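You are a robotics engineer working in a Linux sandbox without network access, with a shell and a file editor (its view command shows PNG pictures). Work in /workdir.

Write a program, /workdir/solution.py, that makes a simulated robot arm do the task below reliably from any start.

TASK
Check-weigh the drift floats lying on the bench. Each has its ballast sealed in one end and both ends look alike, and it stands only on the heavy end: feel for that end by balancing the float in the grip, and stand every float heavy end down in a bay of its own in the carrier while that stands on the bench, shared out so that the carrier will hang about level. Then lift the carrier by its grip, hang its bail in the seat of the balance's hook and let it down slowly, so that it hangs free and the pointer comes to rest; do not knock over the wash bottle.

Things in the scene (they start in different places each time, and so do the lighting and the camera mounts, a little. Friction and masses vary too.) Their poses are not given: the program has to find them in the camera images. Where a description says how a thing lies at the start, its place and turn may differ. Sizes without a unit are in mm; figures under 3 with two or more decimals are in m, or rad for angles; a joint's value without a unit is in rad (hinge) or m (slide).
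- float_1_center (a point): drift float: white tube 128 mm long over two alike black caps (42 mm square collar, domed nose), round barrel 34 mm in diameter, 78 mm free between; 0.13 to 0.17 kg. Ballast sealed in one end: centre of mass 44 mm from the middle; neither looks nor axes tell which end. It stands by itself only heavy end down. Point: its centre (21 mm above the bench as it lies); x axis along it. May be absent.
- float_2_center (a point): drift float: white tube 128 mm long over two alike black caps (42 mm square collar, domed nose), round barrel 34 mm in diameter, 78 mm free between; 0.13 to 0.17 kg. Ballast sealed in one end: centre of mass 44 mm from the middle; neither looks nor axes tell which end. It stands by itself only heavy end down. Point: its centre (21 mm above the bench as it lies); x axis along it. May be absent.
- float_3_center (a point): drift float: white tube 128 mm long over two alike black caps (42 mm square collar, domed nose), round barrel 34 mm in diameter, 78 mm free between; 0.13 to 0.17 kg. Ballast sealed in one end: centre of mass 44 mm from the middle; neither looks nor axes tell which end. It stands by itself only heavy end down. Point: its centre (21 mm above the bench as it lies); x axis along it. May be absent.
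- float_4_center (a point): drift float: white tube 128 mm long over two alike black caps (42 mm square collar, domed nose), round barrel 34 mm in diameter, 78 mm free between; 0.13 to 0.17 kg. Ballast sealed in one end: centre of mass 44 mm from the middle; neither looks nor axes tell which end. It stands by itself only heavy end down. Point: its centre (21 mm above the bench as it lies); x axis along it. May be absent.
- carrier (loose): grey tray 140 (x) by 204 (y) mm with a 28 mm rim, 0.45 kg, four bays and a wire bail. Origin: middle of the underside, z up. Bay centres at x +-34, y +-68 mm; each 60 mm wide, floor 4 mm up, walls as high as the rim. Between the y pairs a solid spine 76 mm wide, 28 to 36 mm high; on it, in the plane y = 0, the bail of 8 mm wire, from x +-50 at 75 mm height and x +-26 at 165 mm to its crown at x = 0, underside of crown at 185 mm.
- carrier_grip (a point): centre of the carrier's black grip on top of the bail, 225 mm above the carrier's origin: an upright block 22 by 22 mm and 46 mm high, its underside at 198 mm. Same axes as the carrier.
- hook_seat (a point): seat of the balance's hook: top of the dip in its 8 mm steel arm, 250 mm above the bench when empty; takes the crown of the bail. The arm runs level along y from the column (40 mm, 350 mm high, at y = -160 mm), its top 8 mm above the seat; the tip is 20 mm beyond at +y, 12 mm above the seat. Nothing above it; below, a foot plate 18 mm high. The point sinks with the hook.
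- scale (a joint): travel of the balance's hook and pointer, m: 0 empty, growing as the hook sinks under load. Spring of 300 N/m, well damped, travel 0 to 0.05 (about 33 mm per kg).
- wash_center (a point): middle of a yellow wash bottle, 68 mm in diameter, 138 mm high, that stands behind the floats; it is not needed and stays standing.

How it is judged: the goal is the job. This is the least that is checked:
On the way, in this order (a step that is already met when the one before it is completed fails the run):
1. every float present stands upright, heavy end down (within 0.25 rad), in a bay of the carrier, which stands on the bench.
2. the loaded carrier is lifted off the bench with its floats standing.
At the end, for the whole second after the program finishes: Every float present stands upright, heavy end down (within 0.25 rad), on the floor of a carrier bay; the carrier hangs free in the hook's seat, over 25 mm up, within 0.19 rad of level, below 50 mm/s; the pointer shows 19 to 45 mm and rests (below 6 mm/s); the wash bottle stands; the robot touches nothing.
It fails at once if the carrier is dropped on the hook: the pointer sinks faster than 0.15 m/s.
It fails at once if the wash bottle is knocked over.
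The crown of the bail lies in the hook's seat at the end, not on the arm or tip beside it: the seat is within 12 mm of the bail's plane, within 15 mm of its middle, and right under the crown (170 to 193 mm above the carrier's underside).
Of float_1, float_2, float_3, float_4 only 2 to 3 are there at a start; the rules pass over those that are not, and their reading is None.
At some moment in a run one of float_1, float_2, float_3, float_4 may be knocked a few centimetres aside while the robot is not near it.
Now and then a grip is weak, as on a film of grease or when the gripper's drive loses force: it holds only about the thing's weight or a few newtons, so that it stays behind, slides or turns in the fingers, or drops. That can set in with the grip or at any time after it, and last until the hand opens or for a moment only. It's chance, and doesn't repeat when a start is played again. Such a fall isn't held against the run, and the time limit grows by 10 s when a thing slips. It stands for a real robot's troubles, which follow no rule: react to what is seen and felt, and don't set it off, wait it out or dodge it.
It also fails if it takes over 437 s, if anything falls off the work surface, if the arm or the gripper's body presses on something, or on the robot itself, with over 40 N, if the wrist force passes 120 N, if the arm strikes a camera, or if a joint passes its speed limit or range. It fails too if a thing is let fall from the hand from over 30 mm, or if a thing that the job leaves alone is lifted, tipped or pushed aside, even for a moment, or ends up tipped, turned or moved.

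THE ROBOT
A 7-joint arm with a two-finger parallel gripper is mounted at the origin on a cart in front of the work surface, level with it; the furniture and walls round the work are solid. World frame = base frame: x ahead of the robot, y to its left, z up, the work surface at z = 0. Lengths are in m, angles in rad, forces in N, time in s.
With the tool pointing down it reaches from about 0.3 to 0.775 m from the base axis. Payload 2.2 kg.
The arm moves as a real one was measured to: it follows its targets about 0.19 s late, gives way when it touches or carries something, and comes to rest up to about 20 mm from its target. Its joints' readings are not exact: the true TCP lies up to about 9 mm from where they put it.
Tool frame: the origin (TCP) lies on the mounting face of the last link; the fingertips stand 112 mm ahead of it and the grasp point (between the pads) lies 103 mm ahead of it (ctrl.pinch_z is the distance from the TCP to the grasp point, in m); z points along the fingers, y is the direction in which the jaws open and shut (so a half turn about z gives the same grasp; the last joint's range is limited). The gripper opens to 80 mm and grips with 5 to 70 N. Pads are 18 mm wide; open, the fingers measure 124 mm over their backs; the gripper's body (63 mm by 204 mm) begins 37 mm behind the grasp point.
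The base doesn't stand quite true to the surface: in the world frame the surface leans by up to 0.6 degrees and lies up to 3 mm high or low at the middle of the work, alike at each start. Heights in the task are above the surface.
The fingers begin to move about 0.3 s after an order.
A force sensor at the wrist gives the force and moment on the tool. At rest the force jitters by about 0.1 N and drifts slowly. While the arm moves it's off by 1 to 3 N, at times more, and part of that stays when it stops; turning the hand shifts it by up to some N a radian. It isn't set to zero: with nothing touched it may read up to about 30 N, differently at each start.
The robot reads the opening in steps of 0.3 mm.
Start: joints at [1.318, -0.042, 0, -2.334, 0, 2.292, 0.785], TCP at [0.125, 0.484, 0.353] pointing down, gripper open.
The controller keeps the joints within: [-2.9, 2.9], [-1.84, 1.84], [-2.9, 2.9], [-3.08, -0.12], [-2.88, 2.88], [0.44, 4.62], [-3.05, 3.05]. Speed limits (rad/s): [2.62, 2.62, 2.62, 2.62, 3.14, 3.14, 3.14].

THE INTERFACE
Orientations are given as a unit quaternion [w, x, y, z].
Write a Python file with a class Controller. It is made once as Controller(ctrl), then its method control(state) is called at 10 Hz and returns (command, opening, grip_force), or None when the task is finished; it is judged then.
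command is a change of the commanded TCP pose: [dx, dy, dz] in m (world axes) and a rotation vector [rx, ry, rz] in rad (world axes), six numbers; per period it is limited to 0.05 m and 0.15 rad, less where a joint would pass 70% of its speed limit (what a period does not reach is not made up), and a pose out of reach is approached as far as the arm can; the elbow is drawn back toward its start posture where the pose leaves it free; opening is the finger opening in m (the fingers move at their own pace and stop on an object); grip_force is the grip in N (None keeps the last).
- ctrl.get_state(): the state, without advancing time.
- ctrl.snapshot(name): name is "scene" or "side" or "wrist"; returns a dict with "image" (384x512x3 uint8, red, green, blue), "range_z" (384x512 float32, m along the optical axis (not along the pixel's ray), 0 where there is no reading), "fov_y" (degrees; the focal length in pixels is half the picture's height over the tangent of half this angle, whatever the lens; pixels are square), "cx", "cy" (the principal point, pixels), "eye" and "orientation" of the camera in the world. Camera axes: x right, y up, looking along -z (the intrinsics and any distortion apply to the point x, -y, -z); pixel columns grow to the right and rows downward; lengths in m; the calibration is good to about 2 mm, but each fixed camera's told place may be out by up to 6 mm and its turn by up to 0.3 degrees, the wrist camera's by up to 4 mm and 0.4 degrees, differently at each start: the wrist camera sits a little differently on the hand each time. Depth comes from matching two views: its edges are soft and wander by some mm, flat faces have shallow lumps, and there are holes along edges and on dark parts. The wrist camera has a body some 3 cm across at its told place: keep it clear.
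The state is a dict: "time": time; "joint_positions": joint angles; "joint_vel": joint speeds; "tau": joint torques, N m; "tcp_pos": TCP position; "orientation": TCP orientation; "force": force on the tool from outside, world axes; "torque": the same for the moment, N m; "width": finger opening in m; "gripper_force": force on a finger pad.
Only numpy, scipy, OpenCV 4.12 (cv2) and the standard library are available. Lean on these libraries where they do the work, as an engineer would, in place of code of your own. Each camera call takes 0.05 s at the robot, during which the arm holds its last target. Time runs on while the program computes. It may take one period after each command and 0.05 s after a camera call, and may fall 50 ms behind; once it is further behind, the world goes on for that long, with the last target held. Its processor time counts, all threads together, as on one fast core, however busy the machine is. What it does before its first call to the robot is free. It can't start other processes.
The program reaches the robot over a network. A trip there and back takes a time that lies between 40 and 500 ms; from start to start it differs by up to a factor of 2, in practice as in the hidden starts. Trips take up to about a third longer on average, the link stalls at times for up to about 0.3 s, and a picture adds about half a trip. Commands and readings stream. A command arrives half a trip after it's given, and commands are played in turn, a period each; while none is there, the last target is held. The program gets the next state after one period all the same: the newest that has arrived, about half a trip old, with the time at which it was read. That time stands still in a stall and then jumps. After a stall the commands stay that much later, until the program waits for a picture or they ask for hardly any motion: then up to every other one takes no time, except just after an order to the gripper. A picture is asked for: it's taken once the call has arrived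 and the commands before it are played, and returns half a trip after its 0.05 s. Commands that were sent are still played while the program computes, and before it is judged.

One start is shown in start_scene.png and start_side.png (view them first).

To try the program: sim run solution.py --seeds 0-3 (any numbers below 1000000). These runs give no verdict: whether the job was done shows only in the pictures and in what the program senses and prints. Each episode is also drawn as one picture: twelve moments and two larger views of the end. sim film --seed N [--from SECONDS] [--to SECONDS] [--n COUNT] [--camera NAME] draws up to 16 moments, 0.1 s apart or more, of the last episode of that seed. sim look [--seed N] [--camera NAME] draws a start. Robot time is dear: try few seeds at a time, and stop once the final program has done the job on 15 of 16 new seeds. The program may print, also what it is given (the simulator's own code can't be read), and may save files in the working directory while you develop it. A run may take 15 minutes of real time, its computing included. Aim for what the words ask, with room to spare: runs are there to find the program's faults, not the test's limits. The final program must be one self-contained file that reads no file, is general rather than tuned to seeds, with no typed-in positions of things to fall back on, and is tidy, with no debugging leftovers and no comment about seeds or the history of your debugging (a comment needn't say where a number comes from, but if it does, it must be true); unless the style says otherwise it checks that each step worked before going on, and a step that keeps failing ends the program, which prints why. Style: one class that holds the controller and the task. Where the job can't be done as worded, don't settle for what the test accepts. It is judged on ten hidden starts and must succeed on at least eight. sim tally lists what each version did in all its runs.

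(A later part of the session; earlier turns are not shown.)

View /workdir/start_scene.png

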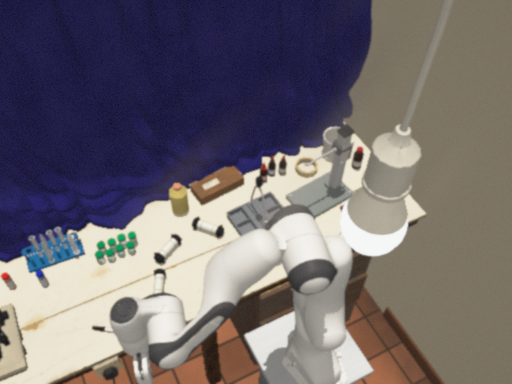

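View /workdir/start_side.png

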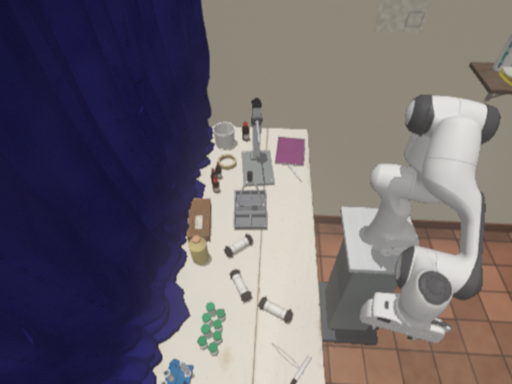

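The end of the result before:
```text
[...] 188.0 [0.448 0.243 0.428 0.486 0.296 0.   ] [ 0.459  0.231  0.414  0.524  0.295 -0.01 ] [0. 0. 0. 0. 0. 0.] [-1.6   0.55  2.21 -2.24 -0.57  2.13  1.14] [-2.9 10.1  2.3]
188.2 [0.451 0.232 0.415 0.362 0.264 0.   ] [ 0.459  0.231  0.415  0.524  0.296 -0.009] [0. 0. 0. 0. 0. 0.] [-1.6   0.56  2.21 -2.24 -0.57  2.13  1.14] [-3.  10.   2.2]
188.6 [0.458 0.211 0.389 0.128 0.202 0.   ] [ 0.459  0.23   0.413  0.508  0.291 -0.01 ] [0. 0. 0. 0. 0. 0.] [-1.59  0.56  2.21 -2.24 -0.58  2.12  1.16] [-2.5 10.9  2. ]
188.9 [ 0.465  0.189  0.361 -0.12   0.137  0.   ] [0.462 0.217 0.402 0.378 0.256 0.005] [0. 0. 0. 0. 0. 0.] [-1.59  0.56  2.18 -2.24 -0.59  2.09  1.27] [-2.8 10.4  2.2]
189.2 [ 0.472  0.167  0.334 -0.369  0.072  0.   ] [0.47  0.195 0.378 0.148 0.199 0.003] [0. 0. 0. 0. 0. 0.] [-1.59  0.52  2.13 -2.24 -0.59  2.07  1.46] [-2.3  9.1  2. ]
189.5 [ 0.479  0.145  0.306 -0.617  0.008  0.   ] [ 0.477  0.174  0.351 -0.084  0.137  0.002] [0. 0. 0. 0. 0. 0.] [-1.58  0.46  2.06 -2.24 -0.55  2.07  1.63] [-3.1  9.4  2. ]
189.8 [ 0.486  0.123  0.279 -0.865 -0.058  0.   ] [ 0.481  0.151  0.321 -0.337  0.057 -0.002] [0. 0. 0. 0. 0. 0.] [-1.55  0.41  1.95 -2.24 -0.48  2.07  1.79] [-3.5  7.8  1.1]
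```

```bash
cd /workdir/dev && cat sheet.py offline.py util.py; python3 - <<'E'
from offline import *
L,S=load('22620')
for i,(nm,shot,st,ex) in enumerate(S):
    if 115<st['time']<165: print(i,nm,round(st['time'],1),ex['held'] and (ex['held']['p'].round(4),ex['held']['R'][:,0].round(3)))
E
python3 sheet.py 22620 125 160; sim film --seed 6 --from 126 --to 150 --n 12
```

```text
from util import *
import sys
L,S=load(sys.argv[1]); a=float(sys.argv[2]) if len(sys.argv)>2 else 0; b=float(sys.argv[3]) if len(sys.argv)>3 else 1e3
ims=[]
for nm,d,st,x in S:
    if nm!="cal" and a<=st['time']<=b:
        im=d['image'][...,::-1].copy(); im=(255*(im/255.)**.75).astype(np.uint8); im[d['range_z']==0]//=np.array([1,4,4],np.uint8)
        cv2.putText(im,'%s %.1f'%(nm,st['time']),(4,20),0,.7,(0,255,255),2); ims.append(cv2.resize(im,(384,288),interpolation=cv2.INTER_AREA))
while len(ims)%5: ims.append(ims[0]*0)
cv2.imwrite('/workdir/pics/a.png',np.vstack([np.hstack(ims[i:i+5]) for i in range(0,len(ims),5)]))
from util import *
import sys,time; sys.path.insert(0,'/workdir')
np.set_printoptions(suppress=True,precision=4,linewidth=200)
from solution import Controller
class Fake:
    pinch_z=.1034
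    def __init__(s,st): s.st=st
    def get_state(s): return s.st
def yaw(f,k=0): return round(float(np.arctan2(f.R[1,k],f.R[0,k])),3)
if __name__=='__main__':
  for f in sorted(glob.glob('/workdir/data/e2*')):
    log,snaps=pickle.load(open(f,'rb'))
    fk_=Fake(snaps[1][2]); c=Controller(fk_); views=[]
    t=time.process_time()
    for n,d,s in snaps[1:]: c.state=s; views.append(c._view(d))
    t1=time.process_time()
    c.carrier=c._find_carrier(views[1]); t2=time.process_time(); c.hook=c._frame([0,0,0],np.eye(3))
    try: c.hook=c._find_hook(views[2])
    except RuntimeError as e: print(e)
    t3=time.process_time()
    print('mount',c.mount_error,'bench',c.bench,'carrier',c.carrier.p,yaw(c.carrier),c.carrier.R[:2,2],'h',c._height(c.carrier.p).round(4),'hook',c.hook.p,yaw(c.hook))
    for v in views:
        fl=c._find_floats(v); print('   ',[(x.p,yaw(x),round(c._agreement(v,x),2)) for x in fl]); c._note_floats(fl,.04)
    t4=time.process_time(); c._map_clutter(views); t5=time.process_time()
    ob=c._obstacles(); c._gap(np.r_[.55,.05,.1,0,1.,0],ob); t6=time.process_time()
    print('   times',np.diff([t,t1,t2,t3,t4,t5,t6]),len(ob))
import numpy as np, pickle, cv2, glob, os
from scipy.spatial.transform import Rotation as Rot
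def R_of(q): return Rot.from_quat([q[1],q[2],q[3],q[0]]).as_matrix()
def cloud(d):
    z=d['range_z']; h,w=z.shape; f=h/2/np.tan(np.radians(d['fov_y'])/2)
    u,v=np.meshgrid(np.arange(w),np.arange(h))
    P=np.stack([(u-d['cx'])/f*z,-(v-d['cy'])/f*z,-z],-1)
    return P@R_of(d['orientation']).T+d['eye']
def hviz(d,lo=-0.02,hi=0.3):
    P=cloud(d); im=cv2.applyColorMap(np.clip((P[...,2]-lo)/(hi-lo)*255,0,255).astype(np.uint8),cv2.COLORMAP_TURBO); im[d['range_z']==0]=0
    return im
def latest(p): return pickle.load(open(max(glob.glob('/workdir/data/'+p),key=os.path.getmtime),'rb'))
DH=[(0,.333,0),(0,0,-np.pi/2),(0,.316,np.pi/2),(.0825,0,np.pi/2),(-.0825,.384,-np.pi/2),(0,0,np.pi/2),(.088,0,np.pi/2)]
def fk(q):
    T=np.eye(4);Ts=[]
    for (a,d,al),t in zip(DH,q):
        ca,sa,c,s=np.cos(al),np.sin(al),np.cos(t),np.sin(t)
        T=T@np.array([[c,-s,0,a],[s*ca,c*ca,-sa,-d*sa],[s*sa,c*sa,ca,d*ca],[0,0,0,1]]);Ts.append(T)
    F=np.eye(4);F[:3,:3]=Rot.from_euler('z',-np.pi/4).as_matrix();F[2,3]=.107
    return T@F,Ts
def load(tag):
    L=[];S=[]
    for f in sorted(glob.glob('/workdir/data/r_%s_*'%tag)):
        l,s=pickle.load(open(f,'rb')); L+=l;S+=s
    return L,S
16 _reach 121.8 None
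17 _check_float_in_hand 138.3 (array([-0.0175,  0.    ,  0.0131]), array([ 0.882,  0.   , -0.471]))
18 _check_float_in_hand 146.5 (array([-0.0175,  0.    ,  0.0131]), array([ 0.882,  0.   , -0.471]))
19 _check_float_in_hand 149.4 (array([-0.0126,  0.    ,  0.0203]), array([ 0.663,  0.   , -0.748]))
20 _check_float_in_hand 155.2 (array([-0.0126,  0.    ,  0.0203]), array([ 0.663,  0.   , -0.748]))
picture: /workdir/dev/pics/part_0_6.png
```

View /workdir/pics/a.png

View /workdir/dev/pics/part_0_6.png

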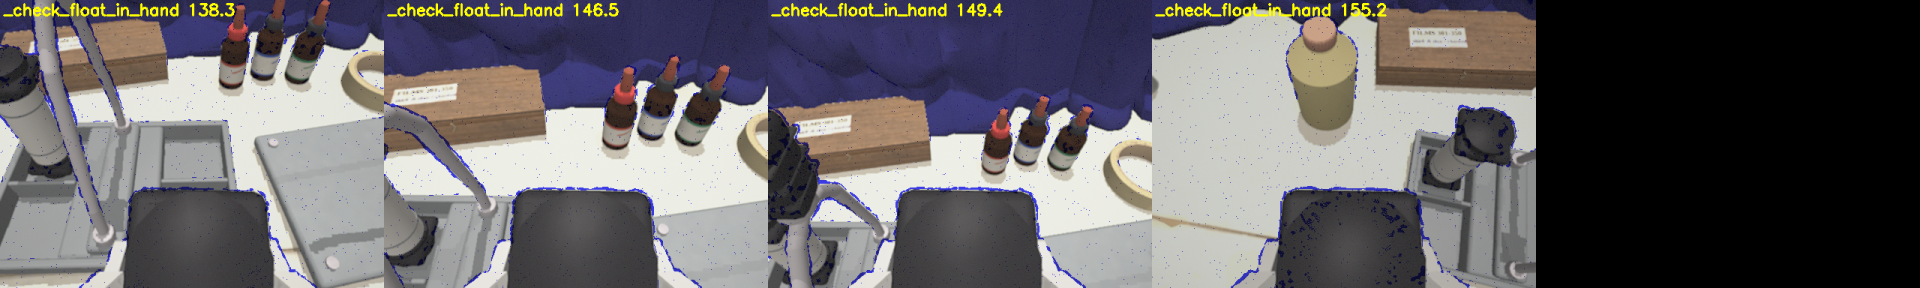

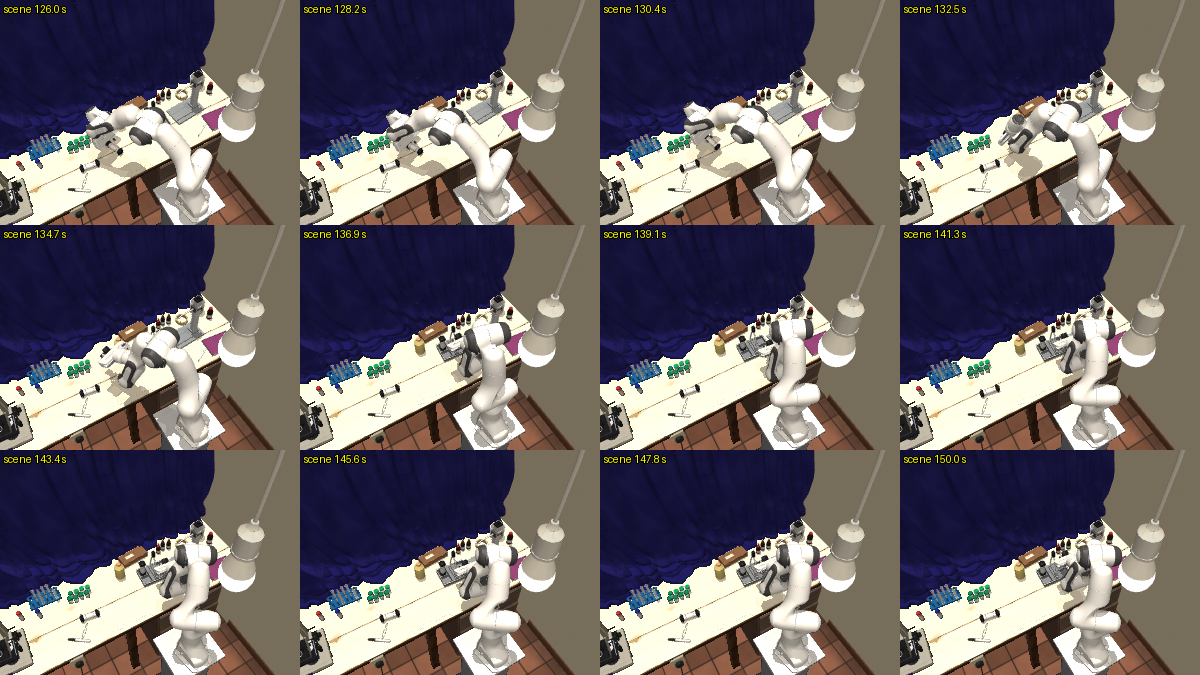

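```bash
cd /workdir/dev && ls ../data/r_* | sed 's/_[0-9]*.pkl//' | sort | uniq -c; cat > v20.py <<'E'
from offline import *
import sys
for tag in sys.argv[1:]:
  L,S=load(tag); c=Controller(Fake(S[0][2])); c._calibrate(S[0][1])
  for i,(nm,shot,st,ex) in enumerate(S):
    if nm!='_check_float_in_hand' or abs(ex['held']['R'][2,0])<.3 or abs(ex['held']['R'][2,0])>.9: continue
    c.state=st; view=c._view(shot); h=c._frame(ex['held']['p'],ex['held']['R'])
    points = c._into(view.hand, view.xyz[view.smooth & (view.height > 0.008)])
    points = c._thin(points[(abs(points[:, 1]) < 0.024) & (np.linalg.norm(points, axis=1) < 0.13)], 0.003)
    print(tag,i,round(st['time'],1),len(points),h.p,h.R[:,0])
    res=[]
    for angle in np.linspace(-0.8, 0.8, 21):
        turn = c._frame(np.zeros(3), Rot.from_euler("y", angle).as_matrix())
        for slide in np.linspace(-0.042, 0.042, 15):
            g = c._compose(turn, c._frame(h.p + slide * h.R[:, 0], h.R))
            res.append((c._support(c._float_distance, points, g, 0.002),round(angle,2),round(slide,3),g))
    res.sort(key=lambda r:-(r[0]-300*abs(r[2])))
    for r in res[:4]:
        near=points[abs(c._float_distance(c._into(r[3], points))) < 0.005]
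        s=c._fit(c._float_distance, near, r[3], [0, 2, 4])
        d=c._float_distance(c._into(s,points))
        print('    ',r[:3],len(near),'-> turn %.3f'%np.cross(h.R[:,0],s.R[:,0])[1],'pivot',c._into(s,np.zeros(3)),'sup',(abs(d)<.001).sum(),(abs(d)<.002).sum())
E
python3 v20.py 22620 28405 50062 89582
```

```text
     12 ../data/r_22620
     10 ../data/r_25621
      7 ../data/r_28405
      9 ../data/r_38372
      9 ../data/r_50062
      7 ../data/r_55072
      8 ../data/r_89582
22620 8 45.7 370 [-0.0182  0.      0.0132] [ 0.8848  0.     -0.4659]
     (np.int64(324), np.float64(0.0), np.float64(0.0)) 370 -> turn 0.007 pivot [ 0.023   0.     -0.0033] sup 251 350
     (np.int64(315), np.float64(-0.08), np.float64(0.0)) 370 -> turn 0.007 pivot [ 0.023   0.     -0.0033] sup 251 350
     (np.int64(299), np.float64(-0.16), np.float64(0.0)) 364 -> turn 0.007 pivot [ 0.023   0.     -0.0033] sup 251 350
     (np.int64(288), np.float64(0.08), np.float64(0.0)) 369 -> turn 0.007 pivot [ 0.023   0.     -0.0032] sup 252 350
22620 17 138.3 285 [-0.0175  0.      0.0131] [ 0.8823  0.     -0.4707]
     (np.int64(210), np.float64(0.0), np.float64(0.0)) 276 -> turn -0.020 pivot [ 0.0224  0.     -0.0025] sup 129 219
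     (np.int64(207), np.float64(0.24), np.float64(0.0)) 285 -> turn 0.372 pivot [ 0.0237  0.     -0.0047] sup 166 270
     (np.int64(201), np.float64(0.16), np.float64(0.0)) 285 -> turn 0.372 pivot [ 0.0237  0.     -0.0047] sup 166 270
     (np.int64(200), np.float64(0.08), np.float64(0.0)) 284 -> turn 0.370 pivot [ 0.0237  0.     -0.0046] sup 163 270
22620 18 146.5 286 [-0.0175  0.      0.0131] [ 0.8823  0.     -0.4707]
     (np.int64(208), np.float64(0.32), np.float64(0.0)) 286 -> turn 0.348 pivot [ 0.0235  0.     -0.0041] sup 175 269
     (np.int64(207), np.float64(0.0), np.float64(0.0)) 279 -> turn 0.344 pivot [ 0.0235  0.     -0.004 ] sup 175 269
     (np.int64(204), np.float64(0.08), np.float64(0.0)) 285 -> turn 0.347 pivot [ 0.0235  0.     -0.0041] sup 175 269
     (np.int64(203), np.float64(0.16), np.float64(0.0)) 286 -> turn 0.348 pivot [ 0.0235  0.     -0.0041] sup 175 269
22620 19 149.4 285 [-0.0126  0.      0.0203] [ 0.6634  0.     -0.7483]
     (np.int64(266), np.float64(-0.08), np.float64(0.0)) 285 -> turn 0.002 pivot [ 0.0235  0.     -0.0041] sup 160 262
     (np.int64(265), np.float64(0.0), np.float64(0.0)) 285 -> turn 0.002 pivot [ 0.0235  0.     -0.0041] sup 160 262
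     (np.int64(232), np.float64(-0.16), np.float64(0.0)) 285 -> turn 0.002 pivot [ 0.0235  0.     -0.0041] sup 160 262
     (np.int64(223), np.float64(0.08), np.float64(0.0)) 283 -> turn 0.003 pivot [ 0.0235  0.     -0.0041] sup 160 261
22620 20 155.2 276 [-0.0126  0.      0.0203] [ 0.6634  0.     -0.7483]
     (np.int64(251), np.float64(0.0), np.float64(0.0)) 274 -> turn 0.051 pivot [ 0.0239  0.     -0.0051] sup 154 259
     (np.int64(249), np.float64(-0.08), np.float64(0.0)) 275 -> turn 0.050 pivot [ 0.0239  0.     -0.0051] sup 154 259
     (np.int64(234), np.float64(-0.16), np.float64(0.0)) 275 -> turn 0.050 pivot [ 0.0239  0.     -0.0051] sup 154 259
     (np.int64(215), np.float64(0.08), np.float64(0.0)) 274 -> turn 0.051 pivot [ 0.0239  0.     -0.0051] sup 154 258
22620 34 280.2 869 [-0.0176  0.      0.013 ] [ 0.8822  0.     -0.4708]
     (np.int64(342), np.float64(0.0), np.float64(0.0)) 363 -> turn -0.008 pivot [ 0.0218  0.     -0.003 ] sup 249 351
     (np.int64(333), np.float64(-0.08), np.float64(0.0)) 363 -> turn -0.017 pivot [ 0.0218  0.     -0.0028] sup 247 349
     (np.int64(303), np.float64(-0.16), np.float64(0.0)) 361 -> turn -0.017 pivot [ 0.0218  0.     -0.0028] sup 247 349
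     (np.int64(291), np.float64(0.08), np.float64(0.0)) 363 -> turn -0.008 pivot [ 0.0218  0.     -0.003 ] sup 247 351
28405 8 55.2 380 [-0.0197  0.      0.0117] [ 0.8857 -0.     -0.4642]
     (np.int64(356), np.float64(0.0), np.float64(0.0)) 380 -> turn 0.005 pivot [ 0.0233  0.     -0.001 ] sup 266 363
     (np.int64(325), np.float64(-0.08), np.float64(0.0)) 380 -> turn 0.005 pivot [ 0.0233  0.     -0.001 ] sup 266 363
     (np.int64(322), np.float64(0.08), np.float64(0.0)) 380 -> turn 0.005 pivot [ 0.0233  0.     -0.001 ] sup 266 363
     (np.int64(290), np.float64(-0.16), np.float64(0.0)) 373 -> turn 0.009 pivot [ 0.0234  0.     -0.0011] sup 260 366
28405 18 147.2 397 [-0.0165  0.      0.0121] [ 0.8835  0.     -0.4684]
     (np.int64(388), np.float64(0.0), np.float64(0.0)) 397 -> turn -0.000 pivot [ 0.0201  0.     -0.0013] sup 282 385
     (np.int64(378), np.float64(0.08), np.float64(0.0)) 397 -> turn -0.000 pivot [ 0.0201  0.     -0.0013] sup 282 385
     (np.int64(331), np.float64(-0.08), np.float64(0.0)) 397 -> turn -0.001 pivot [ 0.0201  0.     -0.0013] sup 281 385
     (np.int64(301), np.float64(0.16), np.float64(0.0)) 397 -> turn -0.000 pivot [ 0.0201  0.     -0.0013] sup 282 385
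50062 7 46.8 400 [-0.0186  0.      0.0135] [ 0.8847 -0.     -0.4662]
     (np.int64(368), np.float64(0.0), np.float64(0.0)) 398 -> turn -0.016 pivot [ 0.0219  0.     -0.0038] sup 240 375
     (np.int64(341), np.float64(-0.08), np.float64(0.0)) 399 -> turn -0.024 pivot [ 0.0219  0.     -0.0037] sup 247 376
     (np.int64(327), np.float64(0.08), np.float64(0.0)) 397 -> turn -0.016 pivot [ 0.0219  0.     -0.0038] sup 240 375
     (np.int64(293), np.float64(0.16), np.float64(0.0)) 377 -> turn -0.015 pivot [ 0.0219  0.     -0.0037] sup 241 375
50062 16 133.1 412 [-0.0167  0.      0.0134] [ 0.8849  0.     -0.4658]
     (np.int64(373), np.float64(0.0), np.float64(0.0)) 412 -> turn -0.029 pivot [ 0.02    0.     -0.0043] sup 267 392
     (np.int64(339), np.float64(0.08), np.float64(0.0)) 412 -> turn -0.029 pivot [ 0.02    0.     -0.0043] sup 267 392
     (np.int64(326), np.float64(-0.08), np.float64(0.0)) 412 -> turn -0.029 pivot [ 0.02    0.     -0.0043] sup 267 392
     (np.int64(292), np.float64(0.16), np.float64(0.0)) 392 -> turn -0.028 pivot [ 0.0199  0.     -0.0045] sup 266 391
50062 23 197.1 777 [-0.0178  0.      0.0128] [ 0.8821 -0.     -0.471 ]
     (np.int64(374), np.float64(0.0), np.float64(0.0)) 416 -> turn -0.005 pivot [ 0.0208  0.     -0.0036] sup 247 391
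     (np.int64(340), np.float64(-0.08), np.float64(0.0)) 416 -> turn -0.005 pivot [ 0.0208  0.     -0.0036] sup 247 391
     (np.int64(331), np.float64(0.08), np.float64(0.0)) 415 -> turn -0.005 pivot [ 0.0208  0.     -0.0036] sup 246 392
     (np.int64(288), np.float64(-0.16), np.float64(0.0)) 408 -> turn -0.008 pivot [ 0.0208  0.     -0.0036] sup 250 391
89582 7 46.2 142 [-0.0187  0.      0.0133] [ 0.8847 -0.     -0.4662]
     (np.int64(65), np.float64(0.08), np.float64(0.03)) 120 -> turn 0.225 pivot [-0.0064  0.     -0.01  ] sup 41 78
     (np.int64(59), np.float64(0.0), np.float64(0.03)) 113 -> turn 0.056 pivot [-0.0049  0.     -0.004 ] sup 38 72
     (np.int64(57), np.float64(0.08), np.float64(0.024)) 109 -> turn 0.125 pivot [-0.0046  0.     -0.0059] sup 47 72
     (np.int64(57), np.float64(0.16), np.float64(0.03)) 109 -> turn 0.245 pivot [-0.0069  0.     -0.0103] sup 41 75
89582 16 136.1 234 [-0.0186  0.      0.0136] [ 0.8851 -0.     -0.4654]
     (np.int64(67), np.float64(0.08), np.float64(0.03)) 125 -> turn 0.087 pivot [-0.005   0.     -0.0039] sup 43 84
     (np.int64(62), np.float64(0.08), np.float64(0.024)) 111 -> turn 0.092 pivot [-0.0047  0.     -0.0042] sup 41 83
     (np.int64(58), np.float64(0.16), np.float64(0.03)) 112 -> turn 0.112 pivot [-0.0056  0.     -0.004 ] sup 41 84
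     (np.int64(52), np.float64(0.08), np.float64(0.018)) 100 -> turn 0.056 pivot [ 0.0028  0.     -0.0027] sup 41 64
89582 23 194.3 176 [-0.0184  0.      0.0133] [ 0.8849 -0.     -0.4658]
     (np.int64(59), np.float64(0.08), np.float64(0.024)) 108 -> turn 0.151 pivot [-0.0048  0.     -0.0068] sup 41 70
     (np.int64(57), np.float64(0.08), np.float64(0.03)) 117 -> turn 0.219 pivot [-0.0062  0.     -0.0098] sup 41 70
     (np.int64(50), np.float64(0.0), np.float64(0.018)) 88 -> turn 0.090 pivot [ 0.0027  0.     -0.0058] sup 35 52
     (np.int64(50), np.float64(0.0), np.float64(0.024)) 109 -> turn 0.146 pivot [-0.0049  0.     -0.0066] sup 42 70
```

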